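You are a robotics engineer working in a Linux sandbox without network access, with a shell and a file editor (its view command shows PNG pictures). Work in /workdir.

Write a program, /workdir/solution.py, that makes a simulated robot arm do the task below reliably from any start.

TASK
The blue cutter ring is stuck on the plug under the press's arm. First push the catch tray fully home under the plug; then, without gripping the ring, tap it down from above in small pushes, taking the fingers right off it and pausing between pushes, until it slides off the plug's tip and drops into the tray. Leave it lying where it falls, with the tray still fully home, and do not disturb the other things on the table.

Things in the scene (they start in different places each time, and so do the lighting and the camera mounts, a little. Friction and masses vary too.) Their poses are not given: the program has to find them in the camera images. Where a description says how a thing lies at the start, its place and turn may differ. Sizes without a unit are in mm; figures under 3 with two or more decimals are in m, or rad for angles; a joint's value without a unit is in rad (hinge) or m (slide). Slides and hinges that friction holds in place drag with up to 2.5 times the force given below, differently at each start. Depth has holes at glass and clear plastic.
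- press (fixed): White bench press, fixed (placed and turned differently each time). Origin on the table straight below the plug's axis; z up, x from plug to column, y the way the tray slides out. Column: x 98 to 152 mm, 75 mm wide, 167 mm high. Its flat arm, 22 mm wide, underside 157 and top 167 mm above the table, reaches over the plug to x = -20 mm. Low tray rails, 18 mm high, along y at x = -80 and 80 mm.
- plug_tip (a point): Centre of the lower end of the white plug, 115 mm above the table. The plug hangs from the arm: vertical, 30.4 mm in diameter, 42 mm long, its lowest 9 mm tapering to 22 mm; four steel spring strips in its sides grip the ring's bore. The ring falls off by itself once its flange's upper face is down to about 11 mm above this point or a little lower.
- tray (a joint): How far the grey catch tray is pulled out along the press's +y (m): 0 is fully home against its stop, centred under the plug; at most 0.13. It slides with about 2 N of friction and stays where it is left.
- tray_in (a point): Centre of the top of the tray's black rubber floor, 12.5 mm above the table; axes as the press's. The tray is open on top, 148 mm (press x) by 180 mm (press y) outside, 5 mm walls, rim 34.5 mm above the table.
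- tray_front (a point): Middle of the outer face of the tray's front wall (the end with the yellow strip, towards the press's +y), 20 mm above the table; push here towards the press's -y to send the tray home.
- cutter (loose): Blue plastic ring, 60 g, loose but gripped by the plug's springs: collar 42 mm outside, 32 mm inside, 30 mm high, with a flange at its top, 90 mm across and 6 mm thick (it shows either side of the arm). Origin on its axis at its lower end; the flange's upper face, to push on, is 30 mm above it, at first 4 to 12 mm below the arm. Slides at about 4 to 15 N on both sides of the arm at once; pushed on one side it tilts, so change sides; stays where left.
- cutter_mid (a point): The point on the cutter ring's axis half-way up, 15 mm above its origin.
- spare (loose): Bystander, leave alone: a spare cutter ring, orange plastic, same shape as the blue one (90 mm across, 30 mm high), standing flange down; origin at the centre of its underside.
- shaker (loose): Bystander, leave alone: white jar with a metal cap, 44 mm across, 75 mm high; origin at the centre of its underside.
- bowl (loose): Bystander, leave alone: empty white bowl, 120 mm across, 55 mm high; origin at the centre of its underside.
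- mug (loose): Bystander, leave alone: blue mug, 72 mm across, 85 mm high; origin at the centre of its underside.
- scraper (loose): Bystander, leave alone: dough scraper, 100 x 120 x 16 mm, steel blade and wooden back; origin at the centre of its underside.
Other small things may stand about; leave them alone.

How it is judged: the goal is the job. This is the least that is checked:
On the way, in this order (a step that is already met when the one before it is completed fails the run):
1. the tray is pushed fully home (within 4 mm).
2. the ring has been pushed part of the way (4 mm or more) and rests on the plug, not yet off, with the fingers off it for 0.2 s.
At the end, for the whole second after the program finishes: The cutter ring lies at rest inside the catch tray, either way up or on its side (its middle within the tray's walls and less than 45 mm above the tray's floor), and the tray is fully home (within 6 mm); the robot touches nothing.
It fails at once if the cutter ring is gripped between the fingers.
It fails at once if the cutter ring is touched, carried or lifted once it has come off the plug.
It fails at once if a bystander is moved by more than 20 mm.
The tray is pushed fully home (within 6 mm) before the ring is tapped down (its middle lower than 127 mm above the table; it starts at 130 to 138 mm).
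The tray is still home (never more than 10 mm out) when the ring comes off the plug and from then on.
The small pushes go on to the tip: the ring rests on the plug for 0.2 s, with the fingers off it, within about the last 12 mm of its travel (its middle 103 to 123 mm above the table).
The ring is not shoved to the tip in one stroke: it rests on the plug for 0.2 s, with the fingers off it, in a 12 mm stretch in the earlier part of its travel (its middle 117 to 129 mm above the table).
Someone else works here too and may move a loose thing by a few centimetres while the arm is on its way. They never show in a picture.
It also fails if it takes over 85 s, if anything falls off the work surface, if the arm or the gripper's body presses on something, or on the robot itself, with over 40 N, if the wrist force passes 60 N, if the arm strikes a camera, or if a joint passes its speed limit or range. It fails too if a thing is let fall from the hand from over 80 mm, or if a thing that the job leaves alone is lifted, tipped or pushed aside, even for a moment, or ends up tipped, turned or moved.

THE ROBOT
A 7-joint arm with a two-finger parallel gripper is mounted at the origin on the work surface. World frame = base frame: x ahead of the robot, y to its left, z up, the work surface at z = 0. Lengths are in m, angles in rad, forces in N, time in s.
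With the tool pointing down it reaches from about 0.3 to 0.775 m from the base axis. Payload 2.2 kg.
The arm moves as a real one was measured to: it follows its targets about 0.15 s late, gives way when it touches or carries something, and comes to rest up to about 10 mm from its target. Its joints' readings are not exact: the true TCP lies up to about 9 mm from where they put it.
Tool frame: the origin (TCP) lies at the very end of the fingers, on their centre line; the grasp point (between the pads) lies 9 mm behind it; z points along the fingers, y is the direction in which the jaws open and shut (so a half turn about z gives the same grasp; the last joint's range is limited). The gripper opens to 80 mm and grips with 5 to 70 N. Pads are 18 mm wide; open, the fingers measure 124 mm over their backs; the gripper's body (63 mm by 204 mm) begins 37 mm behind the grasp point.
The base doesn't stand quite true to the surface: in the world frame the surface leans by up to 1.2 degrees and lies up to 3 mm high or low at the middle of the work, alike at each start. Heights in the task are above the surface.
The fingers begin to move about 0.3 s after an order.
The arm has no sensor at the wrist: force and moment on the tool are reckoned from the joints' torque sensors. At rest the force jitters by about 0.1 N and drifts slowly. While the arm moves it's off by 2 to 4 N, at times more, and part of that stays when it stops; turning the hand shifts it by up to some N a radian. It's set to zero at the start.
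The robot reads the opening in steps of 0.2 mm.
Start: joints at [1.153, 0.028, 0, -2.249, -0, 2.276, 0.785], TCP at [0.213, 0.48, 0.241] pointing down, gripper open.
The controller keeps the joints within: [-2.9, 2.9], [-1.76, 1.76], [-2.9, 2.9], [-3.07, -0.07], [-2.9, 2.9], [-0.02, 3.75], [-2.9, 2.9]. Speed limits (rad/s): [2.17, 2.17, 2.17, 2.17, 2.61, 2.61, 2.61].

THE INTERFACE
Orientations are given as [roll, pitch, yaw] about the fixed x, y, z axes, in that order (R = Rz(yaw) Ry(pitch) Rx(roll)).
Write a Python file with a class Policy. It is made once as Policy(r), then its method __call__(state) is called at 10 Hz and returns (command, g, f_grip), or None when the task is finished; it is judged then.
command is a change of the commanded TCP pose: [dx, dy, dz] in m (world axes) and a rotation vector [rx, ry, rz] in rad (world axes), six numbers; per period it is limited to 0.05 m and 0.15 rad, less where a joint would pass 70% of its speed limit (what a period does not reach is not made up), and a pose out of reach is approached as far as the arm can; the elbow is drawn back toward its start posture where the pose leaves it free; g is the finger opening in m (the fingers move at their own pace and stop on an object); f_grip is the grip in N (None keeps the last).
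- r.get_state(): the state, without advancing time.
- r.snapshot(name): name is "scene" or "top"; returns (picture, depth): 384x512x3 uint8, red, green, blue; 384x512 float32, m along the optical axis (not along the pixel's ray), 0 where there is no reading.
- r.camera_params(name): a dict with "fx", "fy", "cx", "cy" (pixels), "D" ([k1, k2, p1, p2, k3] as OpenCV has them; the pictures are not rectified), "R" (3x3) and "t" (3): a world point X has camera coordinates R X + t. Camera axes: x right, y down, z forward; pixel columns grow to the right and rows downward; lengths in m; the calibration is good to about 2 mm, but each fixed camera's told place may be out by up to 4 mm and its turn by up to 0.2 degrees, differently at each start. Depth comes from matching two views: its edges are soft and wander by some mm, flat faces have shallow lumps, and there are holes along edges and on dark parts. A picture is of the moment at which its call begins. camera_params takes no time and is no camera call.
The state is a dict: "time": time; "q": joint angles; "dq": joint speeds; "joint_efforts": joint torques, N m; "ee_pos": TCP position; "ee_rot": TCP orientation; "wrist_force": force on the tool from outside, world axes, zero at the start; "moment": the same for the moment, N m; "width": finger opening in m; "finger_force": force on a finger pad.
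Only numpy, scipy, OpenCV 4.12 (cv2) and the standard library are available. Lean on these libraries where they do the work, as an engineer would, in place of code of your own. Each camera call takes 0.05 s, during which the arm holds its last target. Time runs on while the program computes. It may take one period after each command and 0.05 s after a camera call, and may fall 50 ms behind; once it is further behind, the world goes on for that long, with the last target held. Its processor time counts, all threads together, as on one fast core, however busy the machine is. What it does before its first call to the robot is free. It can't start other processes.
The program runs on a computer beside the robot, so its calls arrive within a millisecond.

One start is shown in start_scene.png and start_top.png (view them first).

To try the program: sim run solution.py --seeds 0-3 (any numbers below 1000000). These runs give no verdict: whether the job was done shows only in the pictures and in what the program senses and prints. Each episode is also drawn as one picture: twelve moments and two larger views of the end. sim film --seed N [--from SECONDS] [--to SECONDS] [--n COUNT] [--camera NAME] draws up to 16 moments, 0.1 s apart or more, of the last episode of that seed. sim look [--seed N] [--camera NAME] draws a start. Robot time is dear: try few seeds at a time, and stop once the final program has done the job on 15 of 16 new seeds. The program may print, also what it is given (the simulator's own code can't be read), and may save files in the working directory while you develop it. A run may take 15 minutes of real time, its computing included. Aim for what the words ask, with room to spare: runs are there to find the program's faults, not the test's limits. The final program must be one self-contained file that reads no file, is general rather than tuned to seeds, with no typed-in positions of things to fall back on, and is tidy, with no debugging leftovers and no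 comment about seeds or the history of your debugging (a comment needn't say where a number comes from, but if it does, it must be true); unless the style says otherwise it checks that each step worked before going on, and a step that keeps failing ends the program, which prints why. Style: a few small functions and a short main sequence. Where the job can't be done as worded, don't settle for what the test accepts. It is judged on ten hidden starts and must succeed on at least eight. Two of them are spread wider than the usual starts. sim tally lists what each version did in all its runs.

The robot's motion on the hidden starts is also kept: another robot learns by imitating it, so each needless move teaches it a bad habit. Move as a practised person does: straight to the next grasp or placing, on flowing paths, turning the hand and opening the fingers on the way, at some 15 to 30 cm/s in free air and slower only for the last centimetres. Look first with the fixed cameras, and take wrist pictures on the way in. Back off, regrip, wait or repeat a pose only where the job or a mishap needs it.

View /workdir/start_scene.png

View /workdir/start_top.png

```bash
cd /workdir; ls -la; sim --help; sim run --help; sim look --help; sim film --help; nproc; python3 -c "import numpy, scipy, cv2; print(cv2.__version__)"; python3 -c "import matplotlib"
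```

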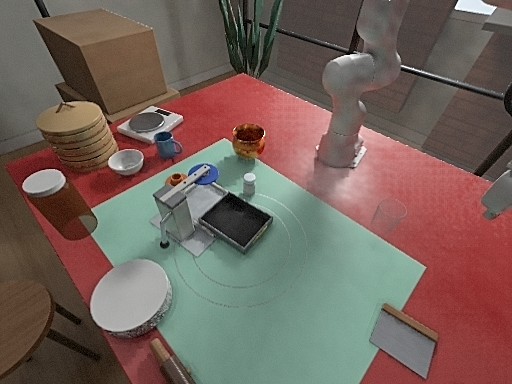

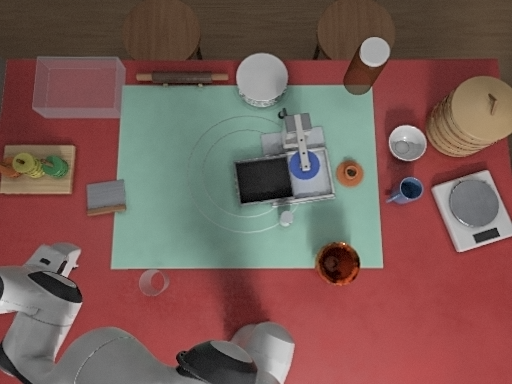

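```text
total 576
drwxr-xr-x  3 agent agent   4096 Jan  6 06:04 .
drwxr-xr-x 23 root  root    4096 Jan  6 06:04 ..
drwxr-xr-x  2 agent agent   4096 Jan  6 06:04 pics
-rw-r--r--  1 agent agent 313623 Jan  1  1970 start_scene.png
-rw-r--r--  1 agent agent 261818 Jan  1  1970 start_top.png
usage: sim [-h] {run,look,film,tally} ...

positional arguments:
  {run,look,film,tally}

options:
  -h, --help            show this help message and exit
usage: sim run [-h] [--seeds SEEDS] [--film] program

positional arguments:
  program

options:
  -h, --help     show this help message and exit
  --seeds SEEDS
  --film
usage: sim look [-h] [--seed SEED] [--camera CAMERA]

options:
  -h, --help       show this help message and exit
  --seed SEED
  --camera CAMERA
usage: sim film [-h] [--seed SEED] [--from START] [--to STOP] [--n N]
                [--camera CAMERA]

options:
  -h, --help       show this help message and exit
  --seed SEED
  --from START
  --to STOP
  --n N
  --camera CAMERA
4
4.12.0
Traceback (most recent call last):
  File "<string>", line 1, in <module>
    import matplotlib
ModuleNotFoundError: No module named 'matplotlib'
```

```bash
cd /workdir; mkdir -p data; cat > grab.py <<'E'
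import numpy as np, pickle, glob
class Policy:
    def __init__(s, r):
        s.r=r
    def __call__(s, st):
        r=s.r
        d={'state':st}
        for n in ('top','scene'):
            d[n]=[r.snapshot(n) for _ in range(3)]
            d[n+'_p']=r.camera_params(n)
        k=len(glob.glob('data/s*.pkl'))
        key='%.5f'%d['top_p']['t'][0]
        pickle.dump(d,open('data/s_%s.pkl'%key,'wb'))
        print(key, st, d['top_p'], d['scene_p'])
        return None
E
time sim run grab.py --seeds 0-11; ls data pics
```

```text
seed 0: ran (1.66 s, 0.06 s of it while the program computed)
  peaks (forces smoothed over 0.04 s; joint_speed as a share of its limit): {'wrist_N': 0.04, 'joint_speed': 0.0}
  printed:
    -0.01622 {'time': 0.0, 'q': array([ 1.15287342e+00,  2.71015273e-02,  1.08977841e-04, -2.25072214e+00,
           -1.88213409e-07,  2.27604450e+00,  7.85450538e-01]), 'dq': array([-0.00079426, -0.00037137, -0.00039114,  0.00012337,  0.00044721,
            0.00136341,  0.00020774]), 'joint_efforts': array([  0.27933829, -29.00526474,   0.39822712,  21.40810785,
             0.47334686,   2.4154143 ,   0.05643175]), 'ee_pos': array([0.21269545, 0.47909502, 0.24057918]), 'ee_rot': array([-3.14158994e+00,  1.77916733e-03,  1.15292896e+00]), 'wrist_force': array([0., 0., 0.]), 'moment': array([-0.00180645, -0.00116848, -0.00271718]), 'finger_force': 0.0, 'width': 0.080543} {'fx': 385.774910732369, 'fy': 385.774910732369, 'cx': 254.91246912258168, 'cy': 192.72372816009303, 'D': array([0.02789316, 0.        , 0.        , 0.        , 0.        ]), 'R': array([[-0.02469767, -0.99955853,  0.01651595],
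           [-0.97790259,  0.02072523, -0.20803124],
           [ 0.2075971 , -0.02128888, -0.97798273]]), 't': array([-0.0162201 ,  0.49606552,  1.14257299])} {'fx': 257.4474071337533, 'fy': 257.4474071337533, 'cx': 250.5845247596301, 'cy': 197.8639715625664, 'D': array([0.01787413, 0.        , 0.        , 0.        , 0.        ]), 'R': array([[-0.70139297,  0.71269793, -0.01046687],
           [ 0.54715552,  0.5289492 , -0.64871688],
           [-0.45680274, -0.46073246, -0.76095786]]), 't': array([ 0.34068368, -0.19094319,  1.05080588])}
seed 1: ran (1.71 s, 0.11 s of it while the program computed)
  peaks (forces smoothed over 0.04 s; joint_speed as a share of its limit): {'wrist_N': 0.04, 'joint_speed': 0.0}
  printed:
    0.00470 {'time': 0.0, 'q': array([ 1.15290571e+00,  2.71311152e-02,  6.39531382e-05, -2.25075428e+00,
            8.93198361e-06,  2.27612990e+00,  7.85386724e-01]), 'dq': array([-6.78727021e-04, -7.79677754e-05,  1.11615534e-03,  8.06833640e-04,
            5.46377298e-04,  7.63721034e-04,  4.34084961e-04]), 'joint_efforts': array([  0.28885656, -28.93443983,   0.43227524,  21.492417  ,
             0.5364368 ,   2.44261604,   0.05532282]), 'ee_pos': array([0.21270193, 0.47909537, 0.24055723]), 'ee_rot': array([-3.14158411e+00,  1.75549528e-03,  1.15297413e+00]), 'wrist_force': array([0., 0., 0.]), 'moment': array([ 0.00268134, -0.00613479,  0.00181504]), 'finger_force': 0.0, 'width': 0.080543} {'fx': 385.774910732369, 'fy': 385.774910732369, 'cx': 254.91246912258168, 'cy': 192.72372816009303, 'D': array([0.02789316, 0.        , 0.        , 0.        , 0.        ]), 'R': array([[-0.0407421 , -0.99911643,  0.01031662],
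           [-0.97569833,  0.03755808, -0.21587533],
           [ 0.21529711, -0.01886112, -0.97636643]]), 't': array([0.00470276, 0.49480416, 1.16400824])} {'fx': 257.4474071337533, 'fy': 257.4474071337533, 'cx': 250.5845247596301, 'cy': 197.8639715625664, 'D': array([0.01787413, 0.        , 0.        , 0.        , 0.        ]), 'R': array([[-0.66230243,  0.74913961, -0.01205556],
           [ 0.5717946 ,  0.49498601, -0.65424749],
           [-0.48415538, -0.44020301, -0.75618442]]), 't': array([ 0.3150492 , -0.20940257,  1.02685128])}
seed 2: ran (1.74 s, 0.14 s of it while the program computed)
  peaks (forces smoothed over 0.04 s; joint_speed as a share of its limit): {'wrist_N': 0.04, 'joint_speed': 0.0}
  printed:
    0.02596 {'time': 0.0, 'q': array([ 1.15294916e+00,  2.71322202e-02,  8.47177289e-05, -2.25072515e+00,
           -2.61936348e-05,  2.27615580e+00,  7.85408240e-01]), 'dq': array([ 0.00048827,  0.00023725,  0.00073661, -0.00045259,  0.00044885,
            0.00036061,  0.00018987]), 'joint_efforts': array([ 2.78060586e-01, -2.89994491e+01,  3.26421793e-01,  2.14073353e+01,
            4.92750104e-01,  2.42022109e+00, -2.01766052e-02]), 'ee_pos': array([0.21268171, 0.47912339, 0.24057154]), 'ee_rot': array([3.14157502e+00, 1.70157303e-03, 1.15303960e+00]), 'wrist_force': array([0., 0., 0.]), 'moment': array([ 0.00067529,  0.00352302, -0.00191877]), 'finger_force': 0.0, 'width': 0.080543} {'fx': 385.774910732369, 'fy': 385.774910732369, 'cx': 254.91246912258168, 'cy': 192.72372816009303, 'D': array([0.02789316, 0.        , 0.        , 0.        , 0.        ]), 'R': array([[-0.1079364 , -0.99393807,  0.02090078],
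           [-0.97172439,  0.10103649, -0.21340884],
           [ 0.21000343, -0.04334438, -0.97673938]]), 't': array([0.02595785, 0.49846989, 1.16737176])} {'fx': 257.4474071337533, 'fy': 257.4474071337533, 'cx': 250.5845247596301, 'cy': 197.8639715625664, 'D': array([0.01787413, 0.        , 0.        , 0.        , 0.        ]), 'R': array([[-0.6967949 ,  0.7164652 , -0.03397759],
           [ 0.54977662,  0.50305845, -0.66684171],
           [-0.46067617, -0.48333199, -0.74442438]]), 't': array([ 0.36201397, -0.19325445,  1.05269985])}
seed 3: ran (1.73 s, 0.13 s of it while the program computed)
  peaks (forces smoothed over 0.04 s; joint_speed as a share of its limit): {'wrist_N': 0.04, 'joint_speed': 0.0}
  printed:
    -0.01110 {'time': 0.0, 'q': array([ 1.15291785e+00,  2.71264111e-02,  5.24713758e-05, -2.25072882e+00,
            5.23845554e-05,  2.27611288e+00,  7.85418420e-01]), 'dq': array([ 7.58825782e-05,  3.93172410e-04,  1.07244984e-04, -2.68647238e-04,
            6.60906543e-05, -3.16666956e-04,  8.68438460e-05]), 'joint_efforts': array([  0.34996634, -28.96920438,   0.3633987 ,  21.34265426,
             0.49090879,   2.46132965,   0.07010428]), 'ee_pos': array([0.21270013, 0.47910387, 0.24056923]), 'ee_rot': array([-3.14155144e+00,  1.74234756e-03,  1.15291493e+00]), 'wrist_force': array([0., 0., 0.]), 'moment': array([-0.00178455, -0.00248085, -0.00379365]), 'finger_force': 0.0, 'width': 0.080543} {'fx': 385.774910732369, 'fy': 385.774910732369, 'cx': 254.91246912258168, 'cy': 192.72372816009303, 'D': array([0.02789316, 0.        , 0.        , 0.        , 0.        ]), 'R': array([[ 0.02298689, -0.99966944,  0.01151598],
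           [-0.98320257, -0.02469148, -0.18083982],
           [ 0.18106439, -0.0071656 , -0.98344514]]), 't': array([-0.01109877,  0.47686377,  1.18095502])} {'fx': 257.4474071337533, 'fy': 257.4474071337533, 'cx': 250.5845247596301, 'cy': 197.8639715625664, 'D': array([0.01787413, 0.        , 0.        , 0.        , 0.        ]), 'R': array([[-0.68646629,  0.72681422, -0.02247506],
           [ 0.55850534,  0.50720421, -0.6563655 ],
           [-0.46565633, -0.46312523, -0.75410822]]), 't': array([ 0.35262313, -0.19926103,  1.04941013])}
seed 4: ran (1.71 s, 0.11 s of it while the program computed)
  peaks (forces smoothed over 0.04 s; joint_speed as a share of its limit): {'wrist_N': 0.04, 'joint_speed': 0.0}
  printed:
    -0.05462 {'time': 0.0, 'q': array([ 1.15291332e+00,  2.71324744e-02,  7.56009144e-05, -2.25070293e+00,
            1.56666804e-05,  2.27611068e+00,  7.85348359e-01]), 'dq': array([-2.32638448e-04, -3.95007515e-04, -9.95454525e-05,  3.09695953e-04,
            3.69095064e-04,  5.77780457e-06,  8.47954418e-05]), 'joint_efforts': array([  0.30347734, -29.05676801,   0.33751698,  21.42032378,
             0.45868965,   2.51346066,  -0.03733393]), 'ee_pos': array([0.2126987 , 0.47911487, 0.24057708]), 'ee_rot': array([-3.14157861e+00,  1.72472187e-03,  1.15302738e+00]), 'wrist_force': array([0., 0., 0.]), 'moment': array([ 0.00704639, -0.00506101,  0.00756701]), 'finger_force': 0.0, 'width': 0.080543} {'fx': 385.774910732369, 'fy': 385.774910732369, 'cx': 254.91246912258168, 'cy': 192.72372816009303, 'D': array([0.02789316, 0.        , 0.        , 0.        , 0.        ]), 'R': array([[ 0.09064399, -0.99561474,  0.02312916],
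           [-0.9721237 , -0.0935004 , -0.21501904],
           [ 0.21623872, -0.00299422, -0.97633593]]), 't': array([-0.05461963,  0.49435158,  1.16784909])} {'fx': 257.4474071337533, 'fy': 257.4474071337533, 'cx': 250.5845247596301, 'cy': 197.8639715625664, 'D': array([0.01787413, 0.        , 0.        , 0.        , 0.        ]), 'R': array([[-0.66389068,  0.74748737, -0.02262298],
           [ 0.56197555,  0.47871038, -0.67455159],
           [-0.49338894, -0.46054208, -0.73788099]]), 't': array([ 0.30618401, -0.19336798,  1.06989128])}
seed 5: ran (1.69 s, 0.09 s of it while the program computed)
  peaks (forces smoothed over 0.04 s; joint_speed as a share of its limit): {'wrist_N': 0.04, 'joint_speed': 0.0}
  printed:
    0.02783 {'time': 0.0, 'q': array([ 1.15292028e+00,  2.70982409e-02,  6.72060420e-05, -2.25077805e+00,
            2.17997847e-05,  2.27607012e+00,  7.85338581e-01]), 'dq': array([-0.00039172, -0.00074449,  0.0005034 ,  0.00011105,  0.00041433,
           -0.00083239, -0.00037326]), 'joint_efforts': array([  0.33301824, -29.07397018,   0.40242914,  21.31005397,
             0.44590913,   2.40263184,   0.08533432]), 'ee_pos': array([0.21268408, 0.47908171, 0.24055893]), 'ee_rot': array([-3.14157415e+00,  1.80617715e-03,  1.15303176e+00]), 'wrist_force': array([0., 0., 0.]), 'moment': array([-0.0005955 ,  0.00159397,  0.00255514]), 'finger_force': 0.0, 'width': 0.080543} {'fx': 385.774910732369, 'fy': 385.774910732369, 'cx': 254.91246912258168, 'cy': 192.72372816009303, 'D': array([0.02789316, 0.        , 0.        , 0.        , 0.        ]), 'R': array([[-0.10901967, -0.99392347,  0.01519345],
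           [-0.97303991,  0.10357898, -0.20606971],
           [ 0.2032438 , -0.03724948, -0.97841936]]), 't': array([0.02783099, 0.48708069, 1.15949945])} {'fx': 257.4474071337533, 'fy': 257.4474071337533, 'cx': 250.5845247596301, 'cy': 197.8639715625664, 'D': array([0.01787413, 0.        , 0.        , 0.        , 0.        ]), 'R': array([[-0.71896116,  0.69504977, -0.0008161 ],
           [ 0.52585003,  0.54317198, -0.65455783],
           [-0.45450699, -0.4710308 , -0.7560115 ]]), 't': array([ 0.36807113, -0.17823044,  1.03525645])}
seed 6: ran (1.75 s, 0.15 s of it while the program computed)
  peaks (forces smoothed over 0.04 s; joint_speed as a share of its limit): {'wrist_N': 0.04, 'joint_speed': 0.0}
  printed:
    -0.03566 {'time': 0.0, 'q': array([ 1.15287052e+00,  2.70929381e-02,  6.60399164e-05, -2.25074267e+00,
           -3.69230317e-05,  2.27615022e+00,  7.85394441e-01]), 'dq': array([ 4.78663953e-05, -4.56855221e-04,  1.10426891e-05,  3.68133226e-04,
            2.26889495e-04, -4.24901630e-05,  1.59613412e-04]), 'joint_efforts': array([ 3.63540311e-01, -2.89381099e+01,  4.01249686e-01,  2.14208132e+01,
            4.14613398e-01,  2.45652500e+00,  5.87423818e-03]), 'ee_pos': array([0.21272754, 0.4790979 , 0.24058405]), 'ee_rot': array([3.14156637e+00, 1.68538359e-03, 1.15296304e+00]), 'wrist_force': array([0., 0., 0.]), 'moment': array([0.00310001, 0.00112813, 0.00143781]), 'finger_force': 0.0, 'width': 0.080543} {'fx': 385.774910732369, 'fy': 385.774910732369, 'cx': 254.91246912258168, 'cy': 192.72372816009303, 'D': array([0.02789316, 0.        , 0.        , 0.        , 0.        ]), 'R': array([[ 0.01173954, -0.99970254,  0.02137773],
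           [-0.98151658, -0.01560478, -0.19073986],
           [ 0.19101672, -0.0187434 , -0.98140782]]), 't': array([-0.03565565,  0.50005515,  1.1614924 ])} {'fx': 257.4474071337533, 'fy': 257.4474071337533, 'cx': 250.5845247596301, 'cy': 197.8639715625664, 'D': array([0.01787413, 0.        , 0.        , 0.        , 0.        ]), 'R': array([[-0.6798191 ,  0.73319533, -0.0164499 ],
           [ 0.56713855,  0.51136551, -0.64564632],
           [-0.46497296, -0.44825207, -0.76345938]]), 't': array([ 0.32626885, -0.20480299,  1.04675215])}
seed 7: ran (1.6 s)
  peaks (forces smoothed over 0.04 s; joint_speed as a share of its limit): {'wrist_N': 0.04, 'joint_speed': 0.0}
  printed:
    -0.05761 {'time': 0.0, 'q': array([ 1.15288235e+00,  2.71335755e-02,  5.91609003e-05, -2.25079045e+00,
            1.59269428e-05,  2.27608057e+00,  7.85392744e-01]), 'dq': array([ 3.15475387e-05,  2.51749245e-05,  9.11490151e-04, -3.29406710e-04,
            3.57220337e-04,  4.73115663e-04, -2.11056199e-04]), 'joint_efforts': array([  0.42466401, -29.04855948,   0.28345691,  21.48635418,
             0.4534822 ,   2.3392703 ,   0.06163723]), 'ee_pos': array([0.21270428, 0.47906617, 0.24053595]), 'ee_rot': array([-3.14157893e+00,  1.84345598e-03,  1.15293543e+00]), 'wrist_force': array([0., 0., 0.]), 'moment': array([-0.0037841 ,  0.00253416,  0.0068652 ]), 'finger_force': 0.0, 'width': 0.080543} {'fx': 385.774910732369, 'fy': 385.774910732369, 'cx': 254.91246912258168, 'cy': 192.72372816009303, 'D': array([0.02789316, 0.        , 0.        , 0.        , 0.        ]), 'R': array([[ 0.10960384, -0.99363677,  0.02594158],
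           [-0.96974257, -0.11262309, -0.21659958],
           [ 0.21814293, -0.00141651, -0.9759158 ]]), 't': array([-0.05761348,  0.48847295,  1.14724362])} {'fx': 257.4474071337533, 'fy': 257.4474071337533, 'cx': 250.5845247596301, 'cy': 197.8639715625664, 'D': array([0.01787413, 0.        , 0.        , 0.        , 0.        ]), 'R': array([[-0.69464789,  0.7185679 , -0.03353314],
           [ 0.55335848,  0.50399035, -0.66316523],
           [-0.45962887, -0.47922218, -0.74772148]]), 't': array([ 0.35807923, -0.18989449,  1.01079981])}
seed 8: ran (1.6 s)
  peaks (forces smoothed over 0.04 s; joint_speed as a share of its limit): {'wrist_N': 0.04, 'joint_speed': 0.0}
  printed:
    -0.04796 {'time': 0.0, 'q': array([ 1.15290774e+00,  2.71113707e-02,  8.49381406e-06, -2.25070697e+00,
            3.80505434e-05,  2.27616032e+00,  7.85423890e-01]), 'dq': array([ 2.73320365e-05, -3.47141610e-05,  2.77726261e-04,  3.14463207e-04,
            2.88483775e-04, -4.10260734e-04, -5.91645675e-04]), 'joint_efforts': array([ 4.22717202e-01, -2.90647062e+01,  3.50061963e-01,  2.13347274e+01,
            5.06455855e-01,  2.42673294e+00, -4.97639215e-03]), 'ee_pos': array([0.21273596, 0.47911058, 0.24059074]), 'ee_rot': array([-3.14156354e+00,  1.65802348e-03,  1.15286468e+00]), 'wrist_force': array([0., 0., 0.]), 'moment': array([-0.00077512,  0.00416905, -0.00443388]), 'finger_force': 0.0, 'width': 0.080543} {'fx': 385.774910732369, 'fy': 385.774910732369, 'cx': 254.91246912258168, 'cy': 192.72372816009303, 'D': array([0.02789316, 0.        , 0.        , 0.        , 0.        ]), 'R': array([[ 0.02307976, -0.99856166,  0.04839363],
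           [-0.98130136, -0.03188009, -0.18981915],
           [ 0.19108892, -0.04310776, -0.98062569]]), 't': array([-0.04795669,  0.49388997,  1.16391122])} {'fx': 257.4474071337533, 'fy': 257.4474071337533, 'cx': 250.5845247596301, 'cy': 197.8639715625664, 'D': array([0.01787413, 0.        , 0.        , 0.        , 0.        ]), 'R': array([[-0.66357444,  0.74751587, -0.02981594],
           [ 0.54192667,  0.45283201, -0.70799622],
           [-0.5157368 , -0.48596625, -0.70558654]]), 't': array([ 0.33311324, -0.16339539,  1.05904977])}
seed 9: ran (1.69 s, 0.09 s of it while the program computed)
  peaks (forces smoothed over 0.04 s; joint_speed as a share of its limit): {'wrist_N': 0.04, 'joint_speed': 0.0}
  printed:
    0.00114 {'time': 0.0, 'q': array([ 1.15294660e+00,  2.70855813e-02,  1.17416275e-04, -2.25066753e+00,
           -3.53112285e-05,  2.27613430e+00,  7.85406569e-01]), 'dq': array([-2.40558039e-04, -9.45955336e-05,  3.95892627e-04, -2.51080877e-04,
            6.77339187e-05,  2.55566672e-04,  2.06897775e-04]), 'joint_efforts': array([  0.24593046, -29.06242508,   0.45662272,  21.42460228,
             0.44097597,   2.37357078,  -0.04493702]), 'ee_pos': array([0.21267744, 0.47915044, 0.24061906]), 'ee_rot': array([3.14156897e+00, 1.61881048e-03, 1.15307731e+00]), 'wrist_force': array([0., 0., 0.]), 'moment': array([ 0.00147382,  0.00435685, -0.00025353]), 'finger_force': 0.0, 'width': 0.080543} {'fx': 385.774910732369, 'fy': 385.774910732369, 'cx': 254.91246912258168, 'cy': 192.72372816009303, 'D': array([0.02789316, 0.        , 0.        , 0.        , 0.        ]), 'R': array([[-0.04563196, -0.99886741,  0.01347678],
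           [-0.97552715,  0.04165278, -0.21589772],
           [ 0.21509185, -0.0229988 , -0.97632297]]), 't': array([1.13636053e-03, 5.03463727e-01, 1.16595844e+00])} {'fx': 257.4474071337533, 'fy': 257.4474071337533, 'cx': 250.5845247596301, 'cy': 197.8639715625664, 'D': array([0.01787413, 0.        , 0.        , 0.        , 0.        ]), 'R': array([[-0.70814523,  0.70592554, -0.01412309],
           [ 0.5291538 ,  0.51736215, -0.67255682],
           [-0.46746828, -0.48374119, -0.73991072]]), 't': array([ 0.35312986, -0.18124022,  1.04043259])}
seed 10: ran (1.6 s)
  peaks (forces smoothed over 0.04 s; joint_speed as a share of its limit): {'wrist_N': 0.04, 'joint_speed': 0.0}
  printed:
    -0.04486 {'time': 0.0, 'q': array([ 1.15290529e+00,  2.71647116e-02,  6.67713096e-05, -2.25070546e+00,
            2.49113003e-05,  2.27608613e+00,  7.85372211e-01]), 'dq': array([ 4.76322520e-04, -3.09320015e-04,  4.57623685e-04,  1.61052122e-04,
            8.12032313e-05, -1.82300636e-04, -2.56067522e-04]), 'joint_efforts': array([  0.3608907 , -28.91707948,   0.3751767 ,  21.33923082,
             0.52525358,   2.44915953,  -0.04500917]), 'ee_pos': array([0.21270206, 0.4791031 , 0.24055693]), 'ee_rot': array([-3.14157186e+00,  1.78404722e-03,  1.15298069e+00]), 'wrist_force': array([0., 0., 0.]), 'moment': array([ 0.0043155 , -0.00439101,  0.00351784]), 'finger_force': 0.0, 'width': 0.080543} {'fx': 385.774910732369, 'fy': 385.774910732369, 'cx': 254.91246912258168, 'cy': 192.72372816009303, 'D': array([0.02789316, 0.        , 0.        , 0.        , 0.        ]), 'R': array([[ 0.02441673, -0.99922492,  0.03087698],
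           [-0.98541912, -0.02925868, -0.16760993],
           [ 0.16838344, -0.02633428, -0.98536974]]), 't': array([-0.04486018,  0.47412803,  1.19002196])} {'fx': 257.4474071337533, 'fy': 257.4474071337533, 'cx': 250.5845247596301, 'cy': 197.8639715625664, 'D': array([0.01787413, 0.        , 0.        , 0.        , 0.        ]), 'R': array([[-0.71648785,  0.69738609, -0.01725681],
           [ 0.54332105,  0.54234556, -0.64083035],
           [-0.43754702, -0.46852315, -0.76748854]]), 't': array([ 0.36308205, -0.21088392,  1.03298263])}
seed 11: ran (1.6 s)
  peaks (forces smoothed over 0.04 s; joint_speed as a share of its limit): {'wrist_N': 0.04, 'joint_speed': 0.0}
  printed:
    -0.03661 {'time': 0.0, 'q': array([ 1.15294473e+00,  2.71201685e-02,  2.13237177e-05, -2.25081047e+00,
            2.57104981e-05,  2.27615694e+00,  7.85395341e-01]), 'dq': array([-7.09199427e-04, -7.06422768e-04,  1.45614825e-04, -5.41696920e-05,
            3.78679279e-05, -2.06213364e-04, -5.33595219e-04]), 'joint_efforts': array([ 4.16148444e-01, -2.89738994e+01,  2.37074801e-01,  2.14540279e+01,
            3.96655019e-01,  2.33609138e+00,  2.51727278e-02]), 'ee_pos': array([0.21269562, 0.4790808 , 0.240541  ]), 'ee_rot': array([-3.14157253e+00,  1.77370324e-03,  1.15295105e+00]), 'wrist_force': array([0., 0., 0.]), 'moment': array([ 0.00085563, -0.00642196, -0.00438193]), 'finger_force': 0.0, 'width': 0.080543} {'fx': 385.774910732369, 'fy': 385.774910732369, 'cx': 254.91246912258168, 'cy': 192.72372816009303, 'D': array([0.02789316, 0.        , 0.        , 0.        , 0.        ]), 'R': array([[ 0.06223946, -0.99789956,  0.0179646 ],
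           [-0.9764334 , -0.06460769, -0.20592147],
           [ 0.2066496 , -0.0047248 , -0.97840361]]), 't': array([-0.03660645,  0.4917957 ,  1.17665698])} {'fx': 257.4474071337533, 'fy': 257.4474071337533, 'cx': 250.5845247596301, 'cy': 197.8639715625664, 'D': array([0.01787413, 0.        , 0.        , 0.        , 0.        ]), 'R': array([[-0.70732133,  0.70674705, -0.01432298],
           [ 0.53339244,  0.52031021, -0.66691064],
           [-0.46388473, -0.47935989, -0.74500004]]), 't': array([ 0.33556226, -0.17902574,  1.04717259])}
12 run
data:
s_-0.01110.pkl
s_-0.01622.pkl
s_-0.03566.pkl
s_-0.03661.pkl
s_-0.04486.pkl
s_-0.04796.pkl
s_-0.05462.pkl
s_-0.05761.pkl
s_0.00114.pkl
s_0.00470.pkl
s_0.02596.pkl
s_0.02783.pkl

pics:

real	1m10.019s
user	0m0.036s
sys	0m0.008s
```

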